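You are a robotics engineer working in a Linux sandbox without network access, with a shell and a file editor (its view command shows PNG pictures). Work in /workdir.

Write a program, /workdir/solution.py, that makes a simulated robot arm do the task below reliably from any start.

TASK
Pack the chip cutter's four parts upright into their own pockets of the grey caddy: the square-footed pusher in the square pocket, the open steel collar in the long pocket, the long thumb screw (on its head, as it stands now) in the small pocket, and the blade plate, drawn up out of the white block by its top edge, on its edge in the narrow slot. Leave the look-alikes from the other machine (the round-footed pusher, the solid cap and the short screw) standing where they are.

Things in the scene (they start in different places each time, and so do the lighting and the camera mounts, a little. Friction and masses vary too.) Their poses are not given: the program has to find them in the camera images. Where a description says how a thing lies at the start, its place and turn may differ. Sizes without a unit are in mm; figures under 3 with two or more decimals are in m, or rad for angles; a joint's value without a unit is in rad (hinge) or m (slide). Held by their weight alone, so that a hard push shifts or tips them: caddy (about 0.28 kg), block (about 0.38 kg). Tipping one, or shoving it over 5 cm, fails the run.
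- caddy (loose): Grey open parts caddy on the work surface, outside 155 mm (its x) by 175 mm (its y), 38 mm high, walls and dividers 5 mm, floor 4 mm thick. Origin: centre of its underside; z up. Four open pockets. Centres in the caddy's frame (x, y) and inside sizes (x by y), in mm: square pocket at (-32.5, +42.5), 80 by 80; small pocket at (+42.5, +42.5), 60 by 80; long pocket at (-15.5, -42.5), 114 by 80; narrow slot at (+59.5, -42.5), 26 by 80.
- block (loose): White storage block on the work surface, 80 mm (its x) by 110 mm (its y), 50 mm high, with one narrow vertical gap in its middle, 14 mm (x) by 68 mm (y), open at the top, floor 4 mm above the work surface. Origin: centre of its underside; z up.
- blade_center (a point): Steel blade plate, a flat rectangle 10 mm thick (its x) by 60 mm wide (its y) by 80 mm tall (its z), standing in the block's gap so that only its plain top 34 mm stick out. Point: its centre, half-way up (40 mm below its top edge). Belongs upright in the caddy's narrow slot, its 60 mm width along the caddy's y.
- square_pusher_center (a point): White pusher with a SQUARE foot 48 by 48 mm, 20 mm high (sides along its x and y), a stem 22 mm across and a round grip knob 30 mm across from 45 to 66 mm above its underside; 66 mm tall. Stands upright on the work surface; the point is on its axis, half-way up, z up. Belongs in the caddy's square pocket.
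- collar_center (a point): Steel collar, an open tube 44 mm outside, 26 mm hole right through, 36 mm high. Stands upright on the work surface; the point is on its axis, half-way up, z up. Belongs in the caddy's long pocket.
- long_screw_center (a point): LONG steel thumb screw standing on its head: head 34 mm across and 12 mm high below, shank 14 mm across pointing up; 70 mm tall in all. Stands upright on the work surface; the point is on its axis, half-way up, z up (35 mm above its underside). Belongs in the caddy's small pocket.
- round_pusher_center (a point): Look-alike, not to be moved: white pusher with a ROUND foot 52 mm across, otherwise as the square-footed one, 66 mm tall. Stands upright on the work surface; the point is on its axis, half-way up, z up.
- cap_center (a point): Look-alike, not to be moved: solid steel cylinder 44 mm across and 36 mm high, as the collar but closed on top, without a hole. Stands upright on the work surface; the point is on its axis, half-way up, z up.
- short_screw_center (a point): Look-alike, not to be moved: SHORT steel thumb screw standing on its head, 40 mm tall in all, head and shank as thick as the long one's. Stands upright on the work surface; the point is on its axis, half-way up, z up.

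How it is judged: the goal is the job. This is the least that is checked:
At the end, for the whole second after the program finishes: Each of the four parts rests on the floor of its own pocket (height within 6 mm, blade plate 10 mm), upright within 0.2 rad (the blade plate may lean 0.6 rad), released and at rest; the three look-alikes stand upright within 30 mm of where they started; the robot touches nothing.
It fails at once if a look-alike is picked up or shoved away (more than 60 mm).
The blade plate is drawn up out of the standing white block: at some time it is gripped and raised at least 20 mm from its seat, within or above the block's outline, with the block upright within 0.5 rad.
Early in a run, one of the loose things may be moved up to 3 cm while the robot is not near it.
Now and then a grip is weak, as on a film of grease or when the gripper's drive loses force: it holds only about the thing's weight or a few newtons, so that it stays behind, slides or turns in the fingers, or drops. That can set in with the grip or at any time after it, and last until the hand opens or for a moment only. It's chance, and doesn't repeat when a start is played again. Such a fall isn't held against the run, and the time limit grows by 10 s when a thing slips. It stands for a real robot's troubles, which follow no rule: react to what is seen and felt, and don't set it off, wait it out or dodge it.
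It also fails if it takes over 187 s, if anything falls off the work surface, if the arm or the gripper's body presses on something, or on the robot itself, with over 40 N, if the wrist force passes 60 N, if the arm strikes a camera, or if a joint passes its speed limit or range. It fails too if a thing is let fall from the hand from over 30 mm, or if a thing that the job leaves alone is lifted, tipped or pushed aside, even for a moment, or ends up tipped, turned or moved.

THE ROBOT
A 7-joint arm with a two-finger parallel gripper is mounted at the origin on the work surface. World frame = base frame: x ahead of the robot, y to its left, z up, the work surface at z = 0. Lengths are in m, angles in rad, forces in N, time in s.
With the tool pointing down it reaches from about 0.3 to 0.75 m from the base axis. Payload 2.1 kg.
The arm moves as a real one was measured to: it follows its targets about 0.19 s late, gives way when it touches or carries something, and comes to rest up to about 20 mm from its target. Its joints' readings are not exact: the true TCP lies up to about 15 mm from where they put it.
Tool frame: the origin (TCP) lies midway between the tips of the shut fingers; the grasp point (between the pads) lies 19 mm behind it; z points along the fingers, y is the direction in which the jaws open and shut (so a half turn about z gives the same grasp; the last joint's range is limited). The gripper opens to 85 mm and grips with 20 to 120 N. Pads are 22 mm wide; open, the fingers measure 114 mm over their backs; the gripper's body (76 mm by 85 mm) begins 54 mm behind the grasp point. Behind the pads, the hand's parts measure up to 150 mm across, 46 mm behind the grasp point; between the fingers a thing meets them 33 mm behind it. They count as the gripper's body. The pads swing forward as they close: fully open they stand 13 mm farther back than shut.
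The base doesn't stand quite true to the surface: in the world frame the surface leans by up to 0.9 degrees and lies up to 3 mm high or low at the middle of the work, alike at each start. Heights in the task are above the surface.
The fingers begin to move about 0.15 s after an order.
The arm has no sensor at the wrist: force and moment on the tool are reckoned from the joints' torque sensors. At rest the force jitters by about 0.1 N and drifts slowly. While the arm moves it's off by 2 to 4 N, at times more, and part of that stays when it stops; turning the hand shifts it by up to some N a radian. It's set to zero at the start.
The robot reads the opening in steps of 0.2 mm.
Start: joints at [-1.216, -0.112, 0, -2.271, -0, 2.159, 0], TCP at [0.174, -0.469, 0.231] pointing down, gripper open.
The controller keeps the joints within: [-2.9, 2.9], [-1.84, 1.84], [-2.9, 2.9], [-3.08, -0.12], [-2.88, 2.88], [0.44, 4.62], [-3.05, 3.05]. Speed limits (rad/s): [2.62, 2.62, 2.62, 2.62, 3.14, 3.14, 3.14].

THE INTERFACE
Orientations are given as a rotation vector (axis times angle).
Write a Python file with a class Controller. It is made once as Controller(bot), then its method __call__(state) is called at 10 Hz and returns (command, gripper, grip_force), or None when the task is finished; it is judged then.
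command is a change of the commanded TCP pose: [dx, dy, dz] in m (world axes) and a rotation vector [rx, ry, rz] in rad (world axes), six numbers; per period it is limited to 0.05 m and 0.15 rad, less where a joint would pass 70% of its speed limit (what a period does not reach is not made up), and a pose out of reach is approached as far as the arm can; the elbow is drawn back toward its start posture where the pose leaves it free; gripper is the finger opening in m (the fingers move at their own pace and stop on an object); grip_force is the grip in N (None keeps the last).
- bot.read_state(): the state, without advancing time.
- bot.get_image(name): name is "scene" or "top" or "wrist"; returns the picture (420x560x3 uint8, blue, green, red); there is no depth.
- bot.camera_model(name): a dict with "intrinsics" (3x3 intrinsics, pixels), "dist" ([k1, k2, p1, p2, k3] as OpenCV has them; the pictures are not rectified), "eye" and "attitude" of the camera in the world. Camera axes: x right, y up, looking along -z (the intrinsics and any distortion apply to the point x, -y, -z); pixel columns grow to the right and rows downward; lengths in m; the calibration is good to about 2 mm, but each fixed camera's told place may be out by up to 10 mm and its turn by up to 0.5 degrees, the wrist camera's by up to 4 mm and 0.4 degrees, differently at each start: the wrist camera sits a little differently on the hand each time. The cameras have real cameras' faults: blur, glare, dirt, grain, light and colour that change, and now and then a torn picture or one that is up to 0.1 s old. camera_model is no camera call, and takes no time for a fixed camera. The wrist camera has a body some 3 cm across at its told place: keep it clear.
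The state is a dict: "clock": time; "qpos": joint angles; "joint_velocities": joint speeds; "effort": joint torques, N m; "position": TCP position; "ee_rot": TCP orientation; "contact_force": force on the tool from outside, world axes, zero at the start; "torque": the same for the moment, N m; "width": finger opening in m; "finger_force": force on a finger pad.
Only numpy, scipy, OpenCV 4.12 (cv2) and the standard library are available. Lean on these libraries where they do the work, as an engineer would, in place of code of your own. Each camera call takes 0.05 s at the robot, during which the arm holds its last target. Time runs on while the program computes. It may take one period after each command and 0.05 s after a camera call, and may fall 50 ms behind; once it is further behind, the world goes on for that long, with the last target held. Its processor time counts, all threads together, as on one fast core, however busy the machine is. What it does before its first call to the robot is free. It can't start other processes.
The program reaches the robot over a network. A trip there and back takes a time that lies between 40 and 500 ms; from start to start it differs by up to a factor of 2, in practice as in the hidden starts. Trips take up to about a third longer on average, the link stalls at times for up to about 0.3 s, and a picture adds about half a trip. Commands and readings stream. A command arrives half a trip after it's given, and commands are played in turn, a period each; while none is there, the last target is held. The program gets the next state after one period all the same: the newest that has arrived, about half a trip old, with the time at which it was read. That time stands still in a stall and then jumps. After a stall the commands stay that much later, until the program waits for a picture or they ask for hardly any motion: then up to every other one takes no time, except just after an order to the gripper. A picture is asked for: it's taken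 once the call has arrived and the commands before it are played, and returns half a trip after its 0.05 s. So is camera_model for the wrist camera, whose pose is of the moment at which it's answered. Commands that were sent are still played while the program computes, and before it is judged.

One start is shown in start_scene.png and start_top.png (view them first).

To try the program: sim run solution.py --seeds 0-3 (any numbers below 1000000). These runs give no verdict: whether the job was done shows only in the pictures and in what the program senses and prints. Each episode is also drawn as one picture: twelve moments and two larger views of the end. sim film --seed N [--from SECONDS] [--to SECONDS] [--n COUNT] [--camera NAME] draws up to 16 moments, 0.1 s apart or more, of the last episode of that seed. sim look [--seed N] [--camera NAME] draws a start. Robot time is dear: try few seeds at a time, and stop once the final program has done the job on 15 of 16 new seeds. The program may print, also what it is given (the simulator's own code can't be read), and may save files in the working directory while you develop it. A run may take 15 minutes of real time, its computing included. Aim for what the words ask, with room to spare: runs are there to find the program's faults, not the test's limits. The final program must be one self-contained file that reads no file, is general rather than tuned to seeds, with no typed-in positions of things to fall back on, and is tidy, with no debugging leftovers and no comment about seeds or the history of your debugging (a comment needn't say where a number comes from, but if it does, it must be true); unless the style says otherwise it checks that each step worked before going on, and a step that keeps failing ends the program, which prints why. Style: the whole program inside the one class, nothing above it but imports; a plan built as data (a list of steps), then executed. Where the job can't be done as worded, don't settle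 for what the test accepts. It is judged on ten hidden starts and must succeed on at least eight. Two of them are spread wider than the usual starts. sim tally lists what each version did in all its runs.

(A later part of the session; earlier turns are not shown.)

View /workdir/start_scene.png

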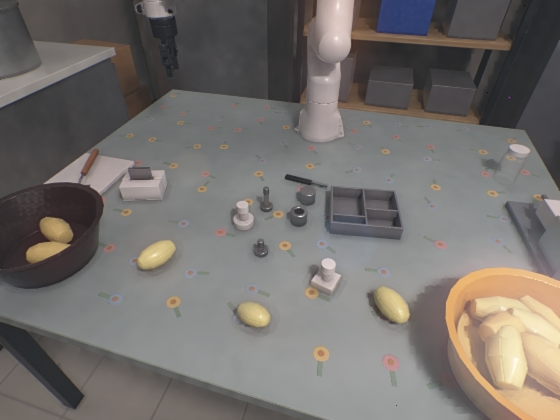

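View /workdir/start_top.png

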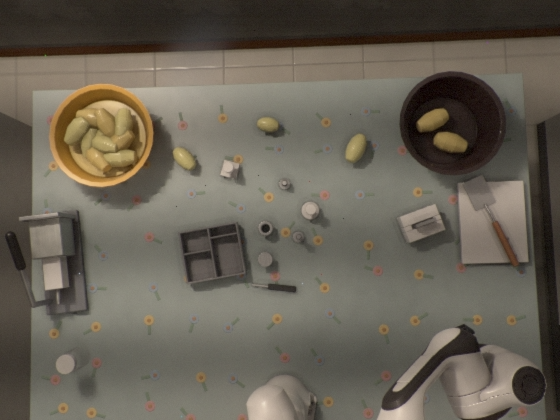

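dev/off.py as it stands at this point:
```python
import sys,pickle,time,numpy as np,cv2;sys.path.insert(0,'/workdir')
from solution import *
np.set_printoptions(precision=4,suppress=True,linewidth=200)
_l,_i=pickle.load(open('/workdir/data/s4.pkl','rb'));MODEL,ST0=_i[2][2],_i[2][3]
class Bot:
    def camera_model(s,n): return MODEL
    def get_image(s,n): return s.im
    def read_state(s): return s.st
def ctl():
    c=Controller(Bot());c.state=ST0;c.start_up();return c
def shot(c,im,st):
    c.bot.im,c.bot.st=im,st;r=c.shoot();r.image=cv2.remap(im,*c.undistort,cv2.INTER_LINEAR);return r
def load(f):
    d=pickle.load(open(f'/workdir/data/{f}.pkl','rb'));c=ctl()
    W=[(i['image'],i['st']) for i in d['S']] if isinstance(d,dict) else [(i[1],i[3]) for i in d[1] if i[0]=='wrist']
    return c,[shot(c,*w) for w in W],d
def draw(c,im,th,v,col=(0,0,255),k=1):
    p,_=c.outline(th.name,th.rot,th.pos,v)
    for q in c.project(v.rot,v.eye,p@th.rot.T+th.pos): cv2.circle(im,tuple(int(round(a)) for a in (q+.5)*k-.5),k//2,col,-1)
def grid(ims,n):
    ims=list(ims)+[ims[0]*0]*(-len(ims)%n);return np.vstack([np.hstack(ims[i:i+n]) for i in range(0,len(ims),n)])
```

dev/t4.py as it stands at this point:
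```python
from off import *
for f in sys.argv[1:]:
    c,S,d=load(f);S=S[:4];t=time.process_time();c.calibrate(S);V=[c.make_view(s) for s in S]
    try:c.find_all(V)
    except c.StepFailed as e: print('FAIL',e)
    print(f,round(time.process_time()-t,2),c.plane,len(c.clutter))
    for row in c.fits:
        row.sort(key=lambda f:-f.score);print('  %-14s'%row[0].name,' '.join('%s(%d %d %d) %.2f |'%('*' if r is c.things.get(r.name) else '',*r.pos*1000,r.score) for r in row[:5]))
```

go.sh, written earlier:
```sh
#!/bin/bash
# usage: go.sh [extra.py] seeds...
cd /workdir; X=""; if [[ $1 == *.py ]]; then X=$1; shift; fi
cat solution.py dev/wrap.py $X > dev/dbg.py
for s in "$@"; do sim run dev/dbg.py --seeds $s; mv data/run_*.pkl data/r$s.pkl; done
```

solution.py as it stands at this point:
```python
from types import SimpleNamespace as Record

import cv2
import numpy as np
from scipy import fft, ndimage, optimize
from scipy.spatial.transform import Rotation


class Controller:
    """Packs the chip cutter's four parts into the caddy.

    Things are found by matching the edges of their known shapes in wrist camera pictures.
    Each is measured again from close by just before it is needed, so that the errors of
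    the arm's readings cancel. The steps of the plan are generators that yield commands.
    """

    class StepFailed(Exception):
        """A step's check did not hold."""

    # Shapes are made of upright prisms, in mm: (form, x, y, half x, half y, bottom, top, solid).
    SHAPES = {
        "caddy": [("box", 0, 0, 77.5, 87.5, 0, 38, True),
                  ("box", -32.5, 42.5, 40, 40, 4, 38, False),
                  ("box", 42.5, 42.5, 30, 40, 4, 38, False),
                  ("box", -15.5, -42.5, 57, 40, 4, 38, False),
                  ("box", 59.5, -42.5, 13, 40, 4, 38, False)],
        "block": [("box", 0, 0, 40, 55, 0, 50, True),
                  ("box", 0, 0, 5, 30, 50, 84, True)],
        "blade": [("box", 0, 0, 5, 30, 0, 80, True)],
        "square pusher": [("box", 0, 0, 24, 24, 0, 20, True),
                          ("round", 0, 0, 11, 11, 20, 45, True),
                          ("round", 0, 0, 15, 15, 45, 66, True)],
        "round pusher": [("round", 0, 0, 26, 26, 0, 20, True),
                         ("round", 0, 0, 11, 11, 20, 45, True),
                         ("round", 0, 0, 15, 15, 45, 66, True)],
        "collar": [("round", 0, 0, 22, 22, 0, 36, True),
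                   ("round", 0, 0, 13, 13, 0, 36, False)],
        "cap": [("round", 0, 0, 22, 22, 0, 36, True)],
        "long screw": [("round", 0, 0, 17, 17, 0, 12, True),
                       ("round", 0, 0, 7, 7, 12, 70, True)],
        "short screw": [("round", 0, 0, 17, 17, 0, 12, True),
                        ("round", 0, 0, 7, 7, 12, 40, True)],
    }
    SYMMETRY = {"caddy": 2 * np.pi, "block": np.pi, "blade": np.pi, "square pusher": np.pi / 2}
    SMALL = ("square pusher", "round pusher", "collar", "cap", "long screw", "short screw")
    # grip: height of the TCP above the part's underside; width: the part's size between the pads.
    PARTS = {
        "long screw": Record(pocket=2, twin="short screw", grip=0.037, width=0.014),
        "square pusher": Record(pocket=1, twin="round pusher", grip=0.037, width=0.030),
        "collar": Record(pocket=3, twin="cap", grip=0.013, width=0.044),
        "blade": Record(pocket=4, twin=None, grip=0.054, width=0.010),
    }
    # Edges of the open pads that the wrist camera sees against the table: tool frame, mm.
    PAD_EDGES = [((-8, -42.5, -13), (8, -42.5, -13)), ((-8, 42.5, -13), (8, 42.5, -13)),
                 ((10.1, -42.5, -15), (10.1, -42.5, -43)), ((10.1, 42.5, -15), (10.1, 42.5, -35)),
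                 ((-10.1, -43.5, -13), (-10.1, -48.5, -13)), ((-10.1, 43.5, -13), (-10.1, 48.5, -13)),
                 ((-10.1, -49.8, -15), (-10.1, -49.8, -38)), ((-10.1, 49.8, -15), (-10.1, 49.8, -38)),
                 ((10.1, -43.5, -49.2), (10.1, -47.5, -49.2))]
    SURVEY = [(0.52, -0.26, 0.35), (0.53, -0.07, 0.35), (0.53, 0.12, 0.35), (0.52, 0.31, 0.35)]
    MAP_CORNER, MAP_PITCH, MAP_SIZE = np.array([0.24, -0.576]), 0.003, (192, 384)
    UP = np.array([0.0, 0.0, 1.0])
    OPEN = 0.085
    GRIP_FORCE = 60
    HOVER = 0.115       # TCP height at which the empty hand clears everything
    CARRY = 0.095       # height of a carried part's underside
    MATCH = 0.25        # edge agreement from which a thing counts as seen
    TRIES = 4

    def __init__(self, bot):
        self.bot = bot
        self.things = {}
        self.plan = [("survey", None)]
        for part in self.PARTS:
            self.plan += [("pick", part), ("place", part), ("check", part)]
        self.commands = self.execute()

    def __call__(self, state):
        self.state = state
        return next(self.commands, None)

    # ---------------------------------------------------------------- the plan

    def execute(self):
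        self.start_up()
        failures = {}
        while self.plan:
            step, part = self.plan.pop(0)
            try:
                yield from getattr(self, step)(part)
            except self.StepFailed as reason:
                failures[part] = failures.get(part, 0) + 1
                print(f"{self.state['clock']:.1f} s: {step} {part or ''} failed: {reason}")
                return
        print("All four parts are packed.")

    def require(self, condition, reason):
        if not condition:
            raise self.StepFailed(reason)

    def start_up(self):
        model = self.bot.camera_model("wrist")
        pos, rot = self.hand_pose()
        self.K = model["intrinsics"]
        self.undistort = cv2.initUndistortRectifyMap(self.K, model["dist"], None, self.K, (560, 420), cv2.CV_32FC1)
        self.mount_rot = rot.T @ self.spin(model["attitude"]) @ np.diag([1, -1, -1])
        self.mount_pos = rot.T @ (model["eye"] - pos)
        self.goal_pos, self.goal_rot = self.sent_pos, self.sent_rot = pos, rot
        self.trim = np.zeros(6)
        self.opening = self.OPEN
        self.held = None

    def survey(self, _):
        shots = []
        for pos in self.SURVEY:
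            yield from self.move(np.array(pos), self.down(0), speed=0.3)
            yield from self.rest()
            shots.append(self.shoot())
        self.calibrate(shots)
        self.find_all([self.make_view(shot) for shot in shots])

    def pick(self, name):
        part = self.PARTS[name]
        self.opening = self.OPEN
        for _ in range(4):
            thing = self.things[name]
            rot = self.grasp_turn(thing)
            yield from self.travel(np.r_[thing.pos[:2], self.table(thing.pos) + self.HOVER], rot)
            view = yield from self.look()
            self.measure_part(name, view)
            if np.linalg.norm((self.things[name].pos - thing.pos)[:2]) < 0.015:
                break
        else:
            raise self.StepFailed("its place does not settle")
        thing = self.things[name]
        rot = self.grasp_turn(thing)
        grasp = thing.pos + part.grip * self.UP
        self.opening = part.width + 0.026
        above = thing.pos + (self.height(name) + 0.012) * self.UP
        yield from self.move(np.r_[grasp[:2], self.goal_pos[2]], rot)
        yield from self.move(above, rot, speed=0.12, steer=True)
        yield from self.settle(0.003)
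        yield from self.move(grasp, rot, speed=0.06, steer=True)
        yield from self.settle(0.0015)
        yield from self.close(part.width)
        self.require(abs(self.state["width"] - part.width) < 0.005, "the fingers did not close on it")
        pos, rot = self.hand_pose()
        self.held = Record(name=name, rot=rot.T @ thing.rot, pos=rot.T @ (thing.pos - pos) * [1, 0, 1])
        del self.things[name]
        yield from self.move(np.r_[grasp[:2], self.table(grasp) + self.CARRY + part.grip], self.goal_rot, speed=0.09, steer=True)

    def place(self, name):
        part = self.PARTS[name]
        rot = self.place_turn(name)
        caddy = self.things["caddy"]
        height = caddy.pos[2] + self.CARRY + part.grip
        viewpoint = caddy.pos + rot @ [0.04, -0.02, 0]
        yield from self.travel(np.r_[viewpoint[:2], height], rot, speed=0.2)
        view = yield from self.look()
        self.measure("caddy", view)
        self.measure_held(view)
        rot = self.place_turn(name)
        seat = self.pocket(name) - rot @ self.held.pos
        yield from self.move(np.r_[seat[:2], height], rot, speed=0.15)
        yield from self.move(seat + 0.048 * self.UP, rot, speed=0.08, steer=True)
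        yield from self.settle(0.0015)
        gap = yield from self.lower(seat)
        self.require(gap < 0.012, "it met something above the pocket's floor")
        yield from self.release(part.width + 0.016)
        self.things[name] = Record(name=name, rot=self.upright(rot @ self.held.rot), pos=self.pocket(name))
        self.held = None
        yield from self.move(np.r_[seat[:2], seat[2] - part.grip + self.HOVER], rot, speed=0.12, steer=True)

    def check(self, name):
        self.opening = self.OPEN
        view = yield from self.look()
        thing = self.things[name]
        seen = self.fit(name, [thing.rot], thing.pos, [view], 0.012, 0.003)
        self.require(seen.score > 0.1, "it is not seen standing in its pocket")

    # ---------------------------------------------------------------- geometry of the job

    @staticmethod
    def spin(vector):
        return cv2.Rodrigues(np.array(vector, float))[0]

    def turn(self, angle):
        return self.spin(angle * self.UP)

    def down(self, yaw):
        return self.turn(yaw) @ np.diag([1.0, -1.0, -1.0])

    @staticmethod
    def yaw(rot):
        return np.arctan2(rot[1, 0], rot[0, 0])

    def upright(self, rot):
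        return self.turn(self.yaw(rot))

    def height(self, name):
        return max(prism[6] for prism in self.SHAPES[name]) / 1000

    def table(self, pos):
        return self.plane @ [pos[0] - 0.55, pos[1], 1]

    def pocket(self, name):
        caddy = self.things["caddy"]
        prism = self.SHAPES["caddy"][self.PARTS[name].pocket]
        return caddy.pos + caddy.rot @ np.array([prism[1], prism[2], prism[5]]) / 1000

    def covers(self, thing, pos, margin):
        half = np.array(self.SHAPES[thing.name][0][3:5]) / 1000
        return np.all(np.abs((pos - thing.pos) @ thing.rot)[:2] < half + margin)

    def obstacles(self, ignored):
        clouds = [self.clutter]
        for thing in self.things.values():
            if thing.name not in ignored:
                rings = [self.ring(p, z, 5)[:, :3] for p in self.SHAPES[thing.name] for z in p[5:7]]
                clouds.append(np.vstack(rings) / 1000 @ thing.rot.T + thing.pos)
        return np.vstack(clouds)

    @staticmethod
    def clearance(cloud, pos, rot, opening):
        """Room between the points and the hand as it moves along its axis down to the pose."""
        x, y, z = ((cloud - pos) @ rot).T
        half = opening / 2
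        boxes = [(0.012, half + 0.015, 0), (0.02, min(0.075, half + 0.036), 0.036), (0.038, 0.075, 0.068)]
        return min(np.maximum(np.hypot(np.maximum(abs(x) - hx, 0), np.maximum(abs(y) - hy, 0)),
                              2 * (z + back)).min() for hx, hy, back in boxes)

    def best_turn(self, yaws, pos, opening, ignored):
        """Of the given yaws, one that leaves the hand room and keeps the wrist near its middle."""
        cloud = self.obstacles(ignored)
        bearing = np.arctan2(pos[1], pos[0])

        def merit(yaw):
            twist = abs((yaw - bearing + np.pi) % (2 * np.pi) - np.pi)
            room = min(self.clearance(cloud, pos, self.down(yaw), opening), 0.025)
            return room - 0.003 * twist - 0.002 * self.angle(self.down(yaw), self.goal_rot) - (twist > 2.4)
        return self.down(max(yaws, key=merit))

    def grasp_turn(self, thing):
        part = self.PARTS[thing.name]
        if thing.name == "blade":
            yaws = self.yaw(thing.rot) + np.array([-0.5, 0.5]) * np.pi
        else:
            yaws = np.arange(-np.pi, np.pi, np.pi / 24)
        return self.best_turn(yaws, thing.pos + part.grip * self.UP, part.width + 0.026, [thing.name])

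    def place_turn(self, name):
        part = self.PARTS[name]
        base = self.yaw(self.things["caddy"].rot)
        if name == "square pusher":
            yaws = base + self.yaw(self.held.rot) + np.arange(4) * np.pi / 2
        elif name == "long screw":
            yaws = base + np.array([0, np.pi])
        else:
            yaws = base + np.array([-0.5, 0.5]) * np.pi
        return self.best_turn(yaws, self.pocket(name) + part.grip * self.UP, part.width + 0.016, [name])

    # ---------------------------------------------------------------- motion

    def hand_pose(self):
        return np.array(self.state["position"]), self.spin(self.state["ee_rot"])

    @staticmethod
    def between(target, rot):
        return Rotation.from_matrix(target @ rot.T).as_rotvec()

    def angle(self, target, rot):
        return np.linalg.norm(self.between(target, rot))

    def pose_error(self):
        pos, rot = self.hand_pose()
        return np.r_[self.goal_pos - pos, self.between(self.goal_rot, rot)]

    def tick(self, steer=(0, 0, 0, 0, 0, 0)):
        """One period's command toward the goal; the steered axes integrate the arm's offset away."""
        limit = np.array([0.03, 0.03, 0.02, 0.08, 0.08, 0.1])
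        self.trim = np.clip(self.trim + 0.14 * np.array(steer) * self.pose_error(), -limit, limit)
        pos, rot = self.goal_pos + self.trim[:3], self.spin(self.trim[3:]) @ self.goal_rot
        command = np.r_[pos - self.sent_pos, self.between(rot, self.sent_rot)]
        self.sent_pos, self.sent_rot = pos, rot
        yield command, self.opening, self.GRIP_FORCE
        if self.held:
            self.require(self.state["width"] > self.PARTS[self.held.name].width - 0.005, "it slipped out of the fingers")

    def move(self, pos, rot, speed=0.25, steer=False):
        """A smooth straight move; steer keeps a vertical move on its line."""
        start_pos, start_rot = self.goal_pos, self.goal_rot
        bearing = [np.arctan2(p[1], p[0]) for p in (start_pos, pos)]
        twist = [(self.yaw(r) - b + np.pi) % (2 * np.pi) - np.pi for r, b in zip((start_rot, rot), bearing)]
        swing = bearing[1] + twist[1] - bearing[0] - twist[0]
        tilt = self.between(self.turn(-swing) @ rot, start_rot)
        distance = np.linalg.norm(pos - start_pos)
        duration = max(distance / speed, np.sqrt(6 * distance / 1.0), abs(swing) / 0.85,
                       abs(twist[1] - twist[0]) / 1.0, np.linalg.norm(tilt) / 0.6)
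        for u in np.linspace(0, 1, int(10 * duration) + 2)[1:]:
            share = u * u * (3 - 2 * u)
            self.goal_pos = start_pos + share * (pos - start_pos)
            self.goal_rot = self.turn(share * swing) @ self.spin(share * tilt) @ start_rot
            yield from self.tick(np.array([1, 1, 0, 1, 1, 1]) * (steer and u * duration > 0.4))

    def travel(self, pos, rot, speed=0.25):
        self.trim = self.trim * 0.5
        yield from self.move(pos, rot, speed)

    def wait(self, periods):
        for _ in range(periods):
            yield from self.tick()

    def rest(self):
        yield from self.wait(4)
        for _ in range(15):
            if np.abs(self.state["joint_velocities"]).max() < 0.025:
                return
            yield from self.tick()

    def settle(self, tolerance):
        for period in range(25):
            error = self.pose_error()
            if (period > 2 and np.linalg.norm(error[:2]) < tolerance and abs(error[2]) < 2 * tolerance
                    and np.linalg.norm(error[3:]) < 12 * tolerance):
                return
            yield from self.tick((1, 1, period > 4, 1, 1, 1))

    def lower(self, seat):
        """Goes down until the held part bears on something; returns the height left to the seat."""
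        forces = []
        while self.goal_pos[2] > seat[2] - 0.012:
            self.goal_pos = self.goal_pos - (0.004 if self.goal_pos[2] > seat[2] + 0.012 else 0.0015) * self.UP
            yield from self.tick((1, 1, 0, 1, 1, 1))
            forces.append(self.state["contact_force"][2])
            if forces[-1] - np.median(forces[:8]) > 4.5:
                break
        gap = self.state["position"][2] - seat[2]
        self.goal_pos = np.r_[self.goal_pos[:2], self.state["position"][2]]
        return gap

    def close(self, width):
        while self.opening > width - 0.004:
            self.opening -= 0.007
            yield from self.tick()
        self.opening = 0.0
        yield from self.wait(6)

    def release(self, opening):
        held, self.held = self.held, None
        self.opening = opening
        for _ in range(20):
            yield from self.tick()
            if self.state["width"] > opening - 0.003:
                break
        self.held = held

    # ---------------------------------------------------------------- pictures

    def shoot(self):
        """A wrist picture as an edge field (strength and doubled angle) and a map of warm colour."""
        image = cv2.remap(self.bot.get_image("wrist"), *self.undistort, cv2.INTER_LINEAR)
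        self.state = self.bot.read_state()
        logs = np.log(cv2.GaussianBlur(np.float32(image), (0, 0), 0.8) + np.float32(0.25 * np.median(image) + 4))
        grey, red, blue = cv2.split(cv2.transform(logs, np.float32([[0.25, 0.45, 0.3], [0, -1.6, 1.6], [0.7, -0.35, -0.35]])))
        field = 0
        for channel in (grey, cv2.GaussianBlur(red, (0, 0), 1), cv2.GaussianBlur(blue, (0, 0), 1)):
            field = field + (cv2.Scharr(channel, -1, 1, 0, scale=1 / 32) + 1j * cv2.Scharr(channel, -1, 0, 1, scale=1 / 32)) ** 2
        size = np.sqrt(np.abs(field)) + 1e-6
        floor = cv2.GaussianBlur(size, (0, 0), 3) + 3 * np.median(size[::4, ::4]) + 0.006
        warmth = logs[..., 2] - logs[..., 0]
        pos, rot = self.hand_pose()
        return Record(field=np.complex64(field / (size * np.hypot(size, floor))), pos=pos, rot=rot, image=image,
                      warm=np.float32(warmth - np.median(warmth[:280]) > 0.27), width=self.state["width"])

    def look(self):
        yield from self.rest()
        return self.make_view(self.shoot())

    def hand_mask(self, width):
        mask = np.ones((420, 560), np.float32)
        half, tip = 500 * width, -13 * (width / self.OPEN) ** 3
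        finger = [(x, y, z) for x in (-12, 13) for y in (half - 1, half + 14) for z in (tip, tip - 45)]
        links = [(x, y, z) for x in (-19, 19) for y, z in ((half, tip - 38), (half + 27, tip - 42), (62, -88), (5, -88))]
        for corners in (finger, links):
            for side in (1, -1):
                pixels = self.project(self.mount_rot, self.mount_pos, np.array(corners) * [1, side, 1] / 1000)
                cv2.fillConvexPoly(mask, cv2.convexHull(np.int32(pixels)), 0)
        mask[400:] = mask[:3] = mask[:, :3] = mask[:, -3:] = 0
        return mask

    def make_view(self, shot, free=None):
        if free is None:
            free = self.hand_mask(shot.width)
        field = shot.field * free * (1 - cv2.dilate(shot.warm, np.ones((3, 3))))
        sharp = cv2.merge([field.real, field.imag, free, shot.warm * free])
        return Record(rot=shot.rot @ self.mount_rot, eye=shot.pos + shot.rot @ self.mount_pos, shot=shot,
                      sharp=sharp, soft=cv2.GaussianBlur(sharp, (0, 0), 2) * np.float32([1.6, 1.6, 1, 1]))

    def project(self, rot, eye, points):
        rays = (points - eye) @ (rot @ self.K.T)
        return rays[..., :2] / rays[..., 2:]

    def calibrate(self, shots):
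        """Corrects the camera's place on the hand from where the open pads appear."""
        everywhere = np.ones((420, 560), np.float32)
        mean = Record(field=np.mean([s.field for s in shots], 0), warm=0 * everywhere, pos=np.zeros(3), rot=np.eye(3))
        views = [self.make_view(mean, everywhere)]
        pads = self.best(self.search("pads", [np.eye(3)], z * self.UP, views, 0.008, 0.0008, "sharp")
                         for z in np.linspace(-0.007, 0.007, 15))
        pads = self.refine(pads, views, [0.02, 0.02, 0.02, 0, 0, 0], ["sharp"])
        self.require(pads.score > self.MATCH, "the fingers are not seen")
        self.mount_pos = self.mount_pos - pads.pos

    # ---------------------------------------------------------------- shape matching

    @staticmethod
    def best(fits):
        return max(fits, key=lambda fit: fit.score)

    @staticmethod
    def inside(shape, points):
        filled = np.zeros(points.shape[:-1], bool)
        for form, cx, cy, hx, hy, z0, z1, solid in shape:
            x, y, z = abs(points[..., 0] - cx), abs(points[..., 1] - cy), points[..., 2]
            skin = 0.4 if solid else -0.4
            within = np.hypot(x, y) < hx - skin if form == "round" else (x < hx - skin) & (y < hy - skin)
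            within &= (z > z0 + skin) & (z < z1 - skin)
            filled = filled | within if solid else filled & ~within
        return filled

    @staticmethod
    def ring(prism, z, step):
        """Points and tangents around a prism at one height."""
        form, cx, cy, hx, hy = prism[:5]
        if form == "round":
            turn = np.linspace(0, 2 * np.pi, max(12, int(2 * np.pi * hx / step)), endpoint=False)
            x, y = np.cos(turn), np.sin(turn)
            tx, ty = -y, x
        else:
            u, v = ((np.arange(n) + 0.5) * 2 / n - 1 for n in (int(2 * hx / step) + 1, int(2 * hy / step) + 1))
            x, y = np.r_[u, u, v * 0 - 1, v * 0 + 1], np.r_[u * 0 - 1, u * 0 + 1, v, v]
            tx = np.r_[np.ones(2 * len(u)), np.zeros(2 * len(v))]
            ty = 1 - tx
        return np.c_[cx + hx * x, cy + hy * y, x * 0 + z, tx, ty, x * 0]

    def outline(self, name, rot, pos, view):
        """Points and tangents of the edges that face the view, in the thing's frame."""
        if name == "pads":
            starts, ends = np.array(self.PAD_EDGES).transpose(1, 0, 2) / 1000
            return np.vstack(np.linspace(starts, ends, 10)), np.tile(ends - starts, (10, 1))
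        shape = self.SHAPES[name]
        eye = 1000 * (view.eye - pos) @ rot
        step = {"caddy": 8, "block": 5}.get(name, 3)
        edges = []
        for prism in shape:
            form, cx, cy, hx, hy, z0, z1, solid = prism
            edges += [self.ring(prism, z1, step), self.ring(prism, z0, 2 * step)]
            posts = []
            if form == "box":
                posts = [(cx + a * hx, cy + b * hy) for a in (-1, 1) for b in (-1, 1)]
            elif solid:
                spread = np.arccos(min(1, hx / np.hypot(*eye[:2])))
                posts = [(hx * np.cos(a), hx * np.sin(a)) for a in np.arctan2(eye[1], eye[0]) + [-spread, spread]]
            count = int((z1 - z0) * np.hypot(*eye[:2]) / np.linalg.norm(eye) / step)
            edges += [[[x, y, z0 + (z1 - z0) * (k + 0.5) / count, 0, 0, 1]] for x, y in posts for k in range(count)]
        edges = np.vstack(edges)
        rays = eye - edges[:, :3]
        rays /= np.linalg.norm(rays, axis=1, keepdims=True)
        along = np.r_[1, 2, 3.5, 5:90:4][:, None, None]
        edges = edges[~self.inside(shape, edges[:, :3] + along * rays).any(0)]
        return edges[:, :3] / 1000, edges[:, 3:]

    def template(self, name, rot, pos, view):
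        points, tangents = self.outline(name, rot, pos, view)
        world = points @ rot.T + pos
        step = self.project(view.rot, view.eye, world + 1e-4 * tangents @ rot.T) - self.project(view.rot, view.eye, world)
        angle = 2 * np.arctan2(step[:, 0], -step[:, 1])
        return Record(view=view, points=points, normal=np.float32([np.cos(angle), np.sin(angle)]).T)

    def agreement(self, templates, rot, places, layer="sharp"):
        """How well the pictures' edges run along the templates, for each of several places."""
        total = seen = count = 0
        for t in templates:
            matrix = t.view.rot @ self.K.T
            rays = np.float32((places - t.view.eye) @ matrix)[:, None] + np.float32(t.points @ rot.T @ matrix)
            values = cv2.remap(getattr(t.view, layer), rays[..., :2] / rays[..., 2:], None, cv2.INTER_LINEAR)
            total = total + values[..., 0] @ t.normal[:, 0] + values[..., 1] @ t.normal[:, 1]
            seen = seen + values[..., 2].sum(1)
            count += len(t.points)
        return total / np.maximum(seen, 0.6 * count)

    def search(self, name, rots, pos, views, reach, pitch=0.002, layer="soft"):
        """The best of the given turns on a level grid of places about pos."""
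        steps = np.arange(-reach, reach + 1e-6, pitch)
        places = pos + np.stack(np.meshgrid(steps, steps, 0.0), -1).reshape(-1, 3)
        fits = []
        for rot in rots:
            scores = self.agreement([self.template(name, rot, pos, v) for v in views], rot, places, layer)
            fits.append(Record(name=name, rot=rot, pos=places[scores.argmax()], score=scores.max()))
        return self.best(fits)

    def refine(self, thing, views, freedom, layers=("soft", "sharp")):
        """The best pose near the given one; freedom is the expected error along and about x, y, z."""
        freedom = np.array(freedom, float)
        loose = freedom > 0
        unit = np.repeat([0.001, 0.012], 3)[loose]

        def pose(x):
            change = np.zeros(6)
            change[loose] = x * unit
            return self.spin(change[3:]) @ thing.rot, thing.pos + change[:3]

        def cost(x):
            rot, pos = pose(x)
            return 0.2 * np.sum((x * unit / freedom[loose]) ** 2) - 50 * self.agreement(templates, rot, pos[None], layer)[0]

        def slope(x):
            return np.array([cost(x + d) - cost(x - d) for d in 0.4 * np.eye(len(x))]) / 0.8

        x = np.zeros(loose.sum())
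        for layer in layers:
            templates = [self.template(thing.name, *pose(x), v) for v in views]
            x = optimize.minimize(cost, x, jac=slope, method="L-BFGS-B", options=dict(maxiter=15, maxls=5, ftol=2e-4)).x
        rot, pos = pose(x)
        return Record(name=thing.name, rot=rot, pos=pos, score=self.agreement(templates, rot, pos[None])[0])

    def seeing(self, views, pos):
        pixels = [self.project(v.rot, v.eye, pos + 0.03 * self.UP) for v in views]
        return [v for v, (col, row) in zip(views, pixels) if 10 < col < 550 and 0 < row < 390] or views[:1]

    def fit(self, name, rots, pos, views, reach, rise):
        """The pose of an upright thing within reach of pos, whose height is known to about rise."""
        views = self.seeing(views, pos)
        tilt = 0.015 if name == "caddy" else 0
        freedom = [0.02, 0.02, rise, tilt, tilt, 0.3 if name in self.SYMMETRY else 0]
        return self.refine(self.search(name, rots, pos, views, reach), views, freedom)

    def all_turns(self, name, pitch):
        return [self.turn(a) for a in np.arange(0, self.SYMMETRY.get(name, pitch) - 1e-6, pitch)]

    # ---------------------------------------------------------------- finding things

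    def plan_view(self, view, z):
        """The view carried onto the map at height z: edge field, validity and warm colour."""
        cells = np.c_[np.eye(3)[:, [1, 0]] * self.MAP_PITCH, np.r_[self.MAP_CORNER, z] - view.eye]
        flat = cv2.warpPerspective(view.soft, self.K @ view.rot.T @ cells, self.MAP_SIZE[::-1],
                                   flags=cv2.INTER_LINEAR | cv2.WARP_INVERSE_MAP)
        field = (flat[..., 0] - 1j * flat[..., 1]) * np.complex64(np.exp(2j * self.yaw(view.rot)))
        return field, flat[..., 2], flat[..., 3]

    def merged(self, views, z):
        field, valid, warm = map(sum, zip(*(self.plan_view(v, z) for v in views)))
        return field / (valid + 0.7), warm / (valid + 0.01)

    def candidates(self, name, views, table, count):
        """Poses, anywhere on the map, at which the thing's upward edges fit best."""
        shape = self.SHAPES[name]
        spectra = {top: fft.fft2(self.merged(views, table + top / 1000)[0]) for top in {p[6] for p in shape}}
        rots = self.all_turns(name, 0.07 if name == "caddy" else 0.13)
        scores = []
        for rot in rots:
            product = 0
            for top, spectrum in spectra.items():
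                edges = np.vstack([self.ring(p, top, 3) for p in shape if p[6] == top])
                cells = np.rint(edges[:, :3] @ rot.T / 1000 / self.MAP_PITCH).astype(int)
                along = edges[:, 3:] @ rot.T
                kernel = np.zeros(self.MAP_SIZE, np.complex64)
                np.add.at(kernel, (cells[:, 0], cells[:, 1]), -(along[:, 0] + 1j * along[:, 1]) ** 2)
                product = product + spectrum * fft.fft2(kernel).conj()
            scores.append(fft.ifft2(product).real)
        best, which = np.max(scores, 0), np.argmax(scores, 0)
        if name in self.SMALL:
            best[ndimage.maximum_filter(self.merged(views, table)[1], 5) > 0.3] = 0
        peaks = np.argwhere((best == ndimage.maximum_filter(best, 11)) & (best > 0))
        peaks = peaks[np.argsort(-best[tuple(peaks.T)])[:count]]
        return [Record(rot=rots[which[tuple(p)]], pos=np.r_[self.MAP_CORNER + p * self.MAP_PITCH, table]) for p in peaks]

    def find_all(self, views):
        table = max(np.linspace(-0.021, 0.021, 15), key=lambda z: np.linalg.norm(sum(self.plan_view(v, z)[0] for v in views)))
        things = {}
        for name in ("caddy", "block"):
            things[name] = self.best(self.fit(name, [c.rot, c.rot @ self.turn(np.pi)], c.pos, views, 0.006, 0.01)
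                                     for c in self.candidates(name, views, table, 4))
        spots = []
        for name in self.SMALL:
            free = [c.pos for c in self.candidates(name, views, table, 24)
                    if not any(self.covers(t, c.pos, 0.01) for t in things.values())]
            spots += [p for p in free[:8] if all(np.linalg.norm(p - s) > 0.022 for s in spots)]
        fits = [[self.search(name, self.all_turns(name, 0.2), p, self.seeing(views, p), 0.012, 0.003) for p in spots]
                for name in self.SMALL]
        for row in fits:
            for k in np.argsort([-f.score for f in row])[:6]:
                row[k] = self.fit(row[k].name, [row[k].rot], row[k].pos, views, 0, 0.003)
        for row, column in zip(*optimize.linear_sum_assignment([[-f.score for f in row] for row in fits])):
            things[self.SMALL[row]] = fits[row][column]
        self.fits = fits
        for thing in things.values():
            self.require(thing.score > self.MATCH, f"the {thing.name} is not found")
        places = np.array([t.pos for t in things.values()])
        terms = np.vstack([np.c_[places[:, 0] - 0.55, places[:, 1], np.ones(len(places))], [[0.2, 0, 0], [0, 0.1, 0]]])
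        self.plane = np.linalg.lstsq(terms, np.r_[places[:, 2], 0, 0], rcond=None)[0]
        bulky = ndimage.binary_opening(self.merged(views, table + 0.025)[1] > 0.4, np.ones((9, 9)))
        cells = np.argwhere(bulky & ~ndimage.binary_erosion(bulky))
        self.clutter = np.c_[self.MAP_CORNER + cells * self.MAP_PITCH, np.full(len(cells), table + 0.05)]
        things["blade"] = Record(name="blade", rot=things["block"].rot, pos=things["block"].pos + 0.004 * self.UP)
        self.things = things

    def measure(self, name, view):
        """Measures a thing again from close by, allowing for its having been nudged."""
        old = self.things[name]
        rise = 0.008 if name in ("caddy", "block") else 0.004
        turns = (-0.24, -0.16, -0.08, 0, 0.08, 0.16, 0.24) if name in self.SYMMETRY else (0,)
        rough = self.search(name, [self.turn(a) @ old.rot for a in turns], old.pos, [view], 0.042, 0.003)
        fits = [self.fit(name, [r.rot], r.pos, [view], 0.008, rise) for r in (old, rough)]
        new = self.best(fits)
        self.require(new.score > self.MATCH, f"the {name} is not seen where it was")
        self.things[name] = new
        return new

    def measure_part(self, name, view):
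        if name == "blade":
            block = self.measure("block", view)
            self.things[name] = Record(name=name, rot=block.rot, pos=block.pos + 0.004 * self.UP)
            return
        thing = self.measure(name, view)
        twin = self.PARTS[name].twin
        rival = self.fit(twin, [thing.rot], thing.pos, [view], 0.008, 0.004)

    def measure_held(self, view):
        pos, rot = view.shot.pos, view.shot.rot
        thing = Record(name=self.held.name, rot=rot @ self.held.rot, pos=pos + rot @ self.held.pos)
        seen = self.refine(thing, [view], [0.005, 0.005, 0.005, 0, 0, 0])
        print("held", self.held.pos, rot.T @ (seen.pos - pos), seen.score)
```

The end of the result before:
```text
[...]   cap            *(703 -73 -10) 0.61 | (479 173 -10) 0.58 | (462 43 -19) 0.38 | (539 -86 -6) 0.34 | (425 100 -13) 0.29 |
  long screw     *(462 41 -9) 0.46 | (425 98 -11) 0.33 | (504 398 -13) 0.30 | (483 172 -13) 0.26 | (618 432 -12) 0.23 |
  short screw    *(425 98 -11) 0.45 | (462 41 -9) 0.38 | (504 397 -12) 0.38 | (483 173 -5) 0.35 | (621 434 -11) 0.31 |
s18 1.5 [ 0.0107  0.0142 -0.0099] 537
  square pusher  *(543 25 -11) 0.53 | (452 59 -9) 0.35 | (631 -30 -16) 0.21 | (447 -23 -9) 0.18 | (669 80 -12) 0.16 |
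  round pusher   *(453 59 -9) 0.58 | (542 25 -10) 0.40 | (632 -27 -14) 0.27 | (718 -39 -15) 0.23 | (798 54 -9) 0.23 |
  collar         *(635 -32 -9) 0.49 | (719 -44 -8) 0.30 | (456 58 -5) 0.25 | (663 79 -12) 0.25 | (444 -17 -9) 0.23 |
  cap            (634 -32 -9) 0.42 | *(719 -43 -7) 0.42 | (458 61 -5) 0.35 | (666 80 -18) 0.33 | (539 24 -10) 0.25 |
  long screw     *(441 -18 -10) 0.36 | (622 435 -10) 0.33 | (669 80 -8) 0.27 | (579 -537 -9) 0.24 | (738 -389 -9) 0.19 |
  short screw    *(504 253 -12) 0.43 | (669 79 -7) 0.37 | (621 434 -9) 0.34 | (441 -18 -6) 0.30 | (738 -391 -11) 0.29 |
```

```bash
cd /workdir; cat > dev/t5.py <<'E'
from off import *
o=[]
for f in ('p0','s4','s6','s9','s14','s18'):
    c,S,d=load(f);im=S[3].image
    L=np.log(cv2.GaussianBlur(np.float32(im),(0,0),1)+.25*np.median(im)+4)
    a=L[...,2]-L[...,0];b=L[...,2]-L[...,1];a-=np.median(a[:280]);b-=np.median(b[:280])
    col=lambda x:cv2.applyColorMap(np.uint8(np.clip(np.floor(x*20)/20/.5,0,1)*255),cv2.COLORMAP_TURBO)
    o+=[im[:330],col(a)[:330],col(b)[:330]]
    for n,th in (('caddy',0),):pass
cv2.imwrite('pics/a.png',grid(o,3))
E
python3 dev/t5.py
```

View /workdir/pics/a.png

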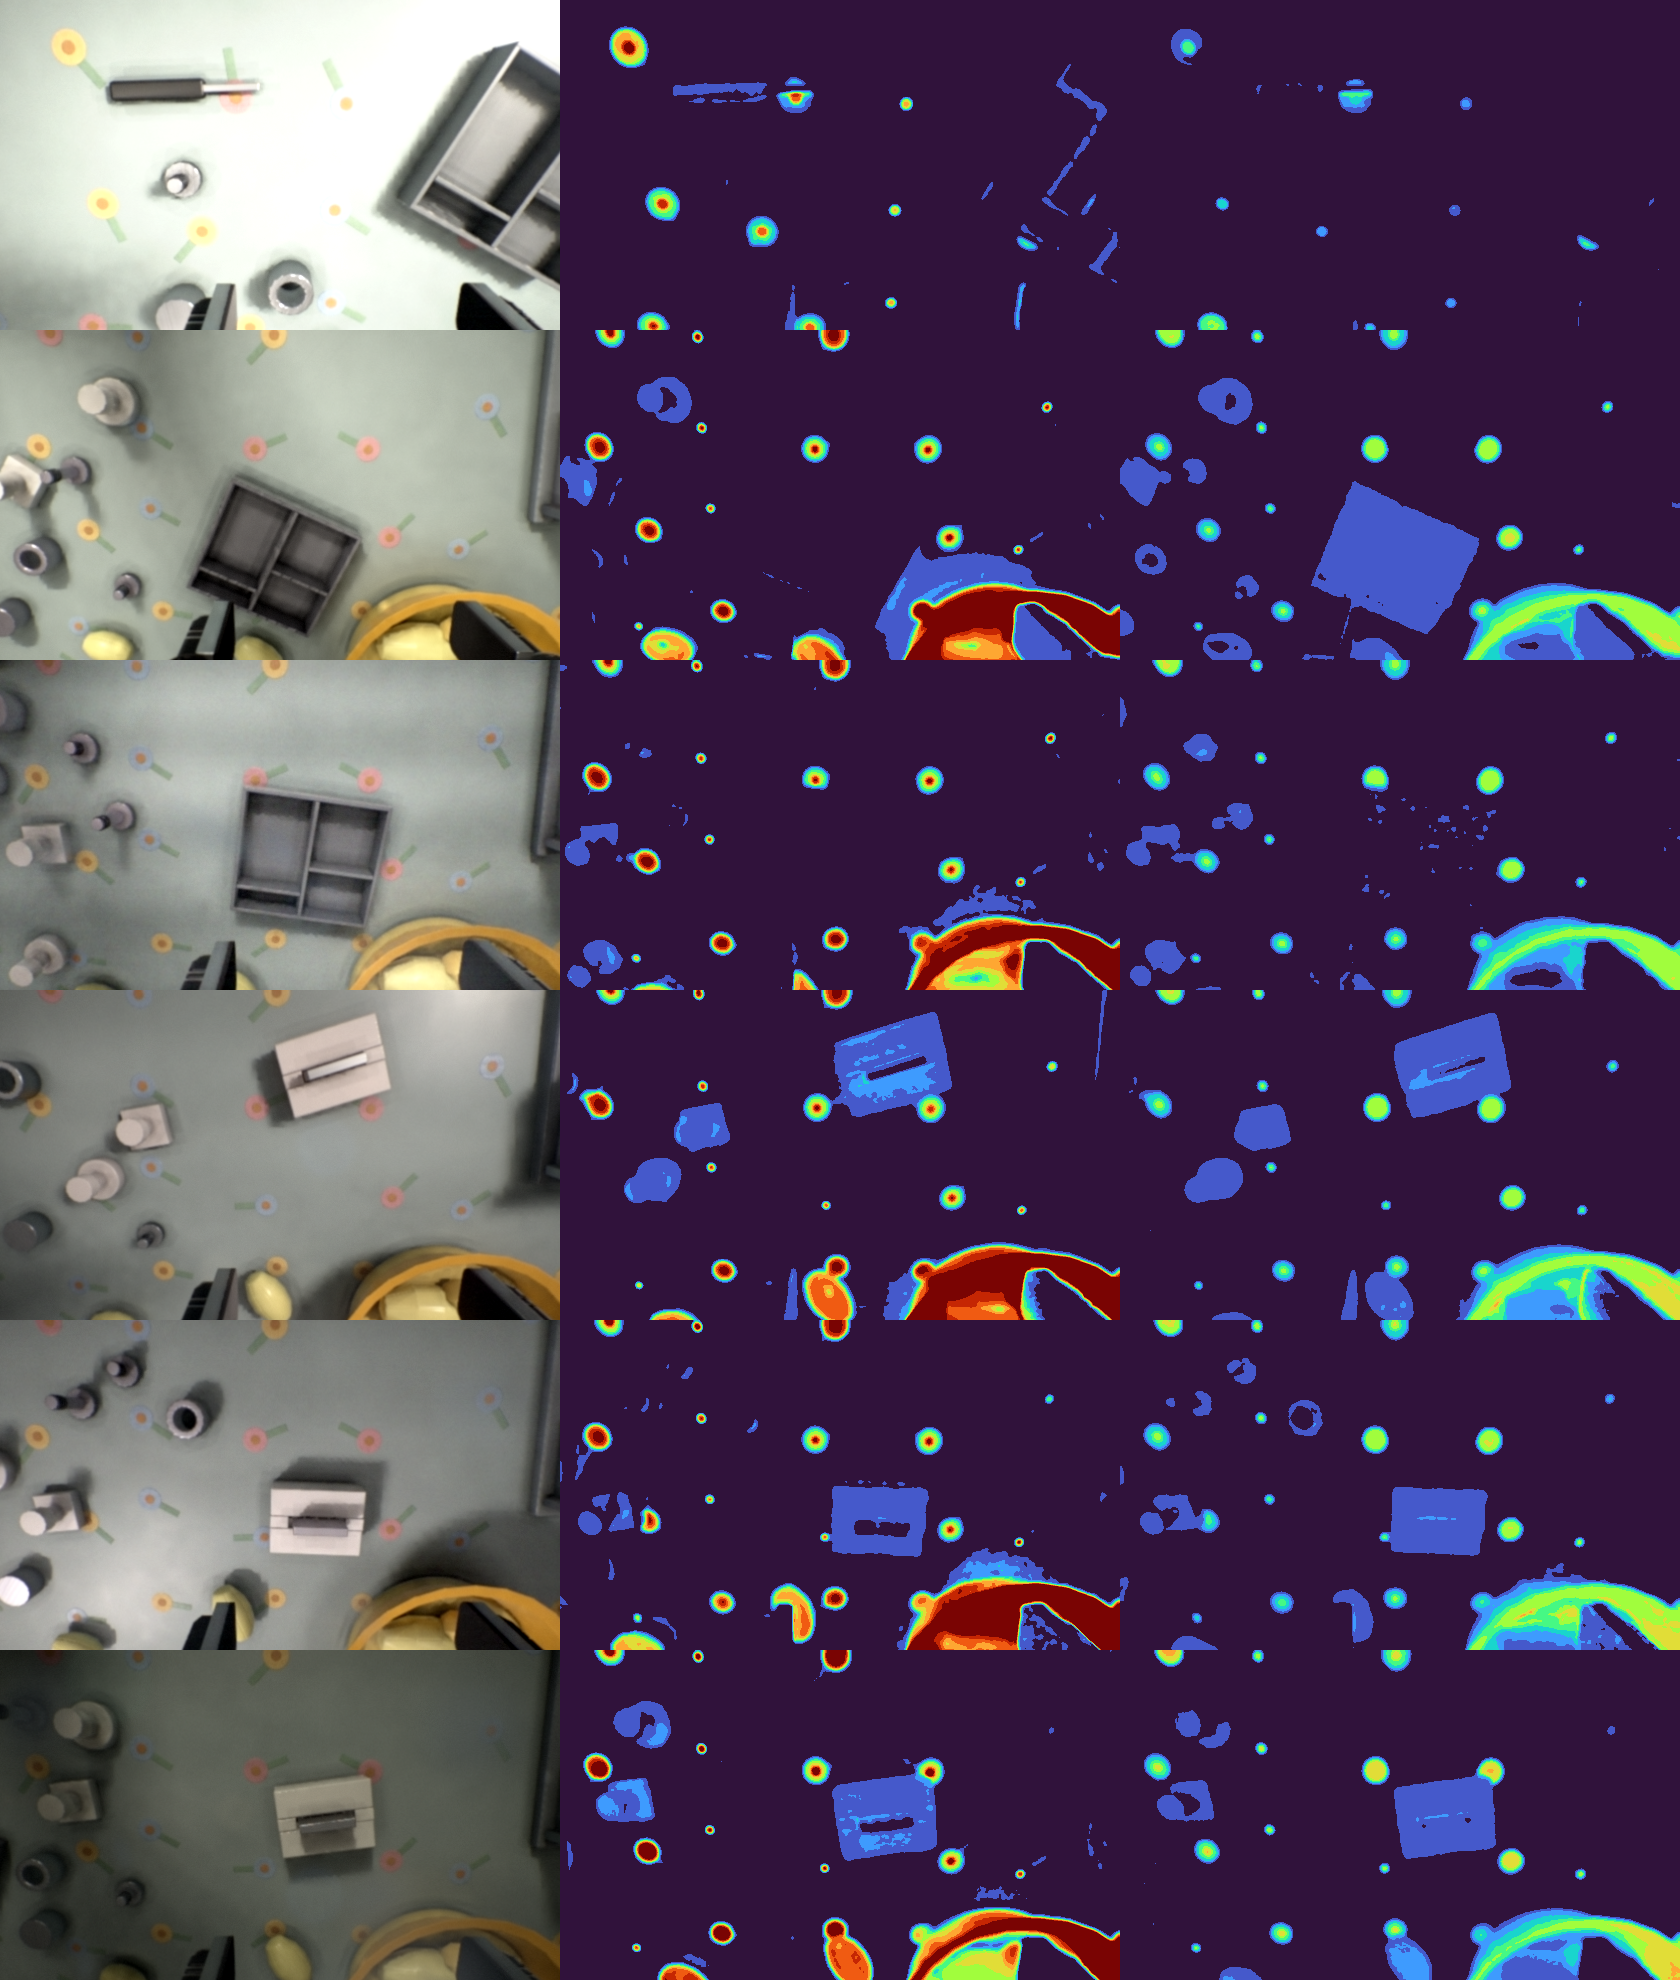

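```bash
cd /workdir; python3 - <<'E'
s=open('solution.py').read()
s=s.replace("> 0.27), width","> 0.19), width")
s=s.replace('''        if name in self.SMALL:
            best[ndimage.maximum_filter(self.merged(views, table)[1], 5) > 0.3] = 0
''','''        if "screw" in name:
            best[ndimage.maximum_filter(self.merged(views, table)[1], 5) > 0.3] = 0
''')
s=s.replace('''        return self.refine(self.search(name, rots, pos, views, reach), views, freedom)
''','''        thing = self.refine(self.search(name, rots, pos, views, reach), views, freedom)
        if "screw" in name:
            thing.score -= 0.5 * self.warmth(thing.pos, views)
        return thing

    def warmth(self, pos, views):
        """Warm colour at a place: it tells the table's printed flowers from screws, whose edges are alike."""
        spots = [np.float32([[self.project(v.rot, v.eye, pos)]]) for v in views]
        return np.mean([cv2.remap(v.soft, spot, None, cv2.INTER_LINEAR)[0, 0, 3] for v, spot in zip(views, spots)])
''')
open('solution.py','w').write(s)
E
OMP_NUM_THREADS=1 python3 dev/t4.py s4 s6 s9 s11 s14 s18 | grep -E "^s|screw"; dev/go.sh 4
```

```text
s4 1.62 [ 0.0069  0.0095 -0.0066] 531
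  long screw     *(533 22 -8) 0.36 | (693 71 -5) 0.30 | (651 -38 -6) 0.21 | (552 -40 -5) 0.20 | (440 83 -4) 0.19 |
  short screw    *(693 71 -4) 0.38 | (533 22 -6) 0.33 | (645 -41 3) 0.30 | (744 -101 -6) 0.24 | (554 -41 -6) 0.23 |
s6 1.52 [ 0.014   0.0104 -0.0079] 464
  long screw     *(551 79 -8) 0.44 | (469 44 -9) 0.38 | (508 -84 -6) 0.30 | (753 -53 -9) 0.23 | (504 285 -9) 0.21 |
  short screw    *(469 44 -9) 0.49 | (551 80 -6) 0.41 | (508 -85 -8) 0.36 | (750 -53 -9) 0.22 | (504 285 -9) 0.21 |
s9 1.55 [ 0.0021  0.0139 -0.0097] 435
  long screw     *(442 -153 -13) 0.47 | (469 -37 -6) 0.30 | (678 106 -12) 0.28 | (504 285 -12) 0.25 | (533 119 -9) 0.24 |
  short screw    *(676 106 -9) 0.38 | (442 -153 -14) 0.38 | (469 -39 -1) 0.37 | (486 -68 -12) 0.25 | (534 120 -12) 0.22 |
s11 1.5 [-0.0007  0.0175 -0.0106] 516
  long screw     *(577 147 -9) 0.47 | (578 -99 -13) 0.34 | (542 81 -12) 0.23 | (624 -11 -12) 0.21 | (403 -567 -11) 0.20 |
  short screw    *(578 -99 -12) 0.45 | (577 147 -7) 0.39 | (618 -15 0) 0.31 | (408 -113 -12) 0.23 | (402 -567 -12) 0.20 |
s14 1.5 [ 0.0102  0.0154 -0.01  ] 483
  long screw     *(462 41 -9) 0.46 | (425 98 -11) 0.33 | (483 172 -13) 0.26 | (534 -85 -10) 0.23 | (621 435 -12) 0.22 |
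  short screw    *(425 98 -11) 0.45 | (462 41 -9) 0.38 | (483 173 -5) 0.35 | (399 -573 -12) 0.23 | (536 -80 -12) 0.21 |
s18 1.71 [ 0.0086  0.0226 -0.0092] 596
  long screw     *(441 -18 -10) 0.36 | (670 80 -8) 0.27 | (462 58 -9) 0.19 | (549 20 -8) 0.17 | (642 -29 -9) 0.17 |
  short screw    *(669 79 -7) 0.37 | (441 -18 -6) 0.30 | (634 -32 4) 0.28 | (551 21 -9) 0.19 | (402 -570 -9) 0.19 |
seed 4: ran (66.97 s, 2.45 s of it while the program computed)
  peaks (forces smoothed over 0.04 s; joint_speed as a share of its limit): {'wrist_N': 2.78, 'joint_speed': 0.41}
  printed:
    0.0 survey None
       found caddy 0.53 block 0.53 square pusher 0.40 round pusher 0.59 collar 0.55 cap 0.56 long screw 0.38 short screw 0.37 [ 0.0053  0.0079 -0.0079]
    13.6 pick long screw
       measure long screw [ 0.5299  0.0224 -0.0046] d [-3.5026 -0.0334  5.5286] yaw 0.00 sc 0.57
       closed 0.0124 58.4 [ 0.0013  0.     -0.0002 -0.0033  0.0021 -0.0021]
    24.7 place long screw
       measure caddy [0.6387 0.2739 0.0054] d [-7.8515 -2.2579  5.0964] yaw -0.42 sc 0.61
    held [-0.0009  0.      0.0387] [-0.0012 -0.0007  0.0388] 0.31958175
       gap -2.1 mm err [-0.0013 -0.0008 -0.0007  0.0025  0.0059]
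    33.6 check long screw
    34.9 pick square pusher
       measure square pusher [ 0.5425 -0.0453 -0.0029] d [-6.5244  1.1903  7.4622] yaw 0.95 sc 0.64
       closed 0.0285 59.0 [ 0.0008 -0.0002 -0.0025 -0.0012  0.0067 -0.0007]
    43.3 place square pusher
       measure caddy [0.6387 0.2747 0.0055] d [0.0486 0.8335 0.0433] yaw -0.42 sc 0.56
    held [-0.0031  0.      0.0377] [-0.0035 -0.0005  0.0364] 0.41684115
       gap 3.9 mm err [ 0.0008  0.0001  0.     -0.      0.0075]
    54.9 check square pusher
    56.1 pick collar
       measure collar [ 0.6393 -0.0365 -0.007 ] d [-7.3479  2.4536  1.8892] yaw 0.00 sc 0.65
       closed 0.042 60.5 [ 0.001   0.0002 -0.0029  0.0006  0.0045 -0.0077]
    65.3 s: pick collar failed: it slipped out of the fingers
seed 4 drawn, picture: /workdir/pics/film_8_4.png
1 run
```

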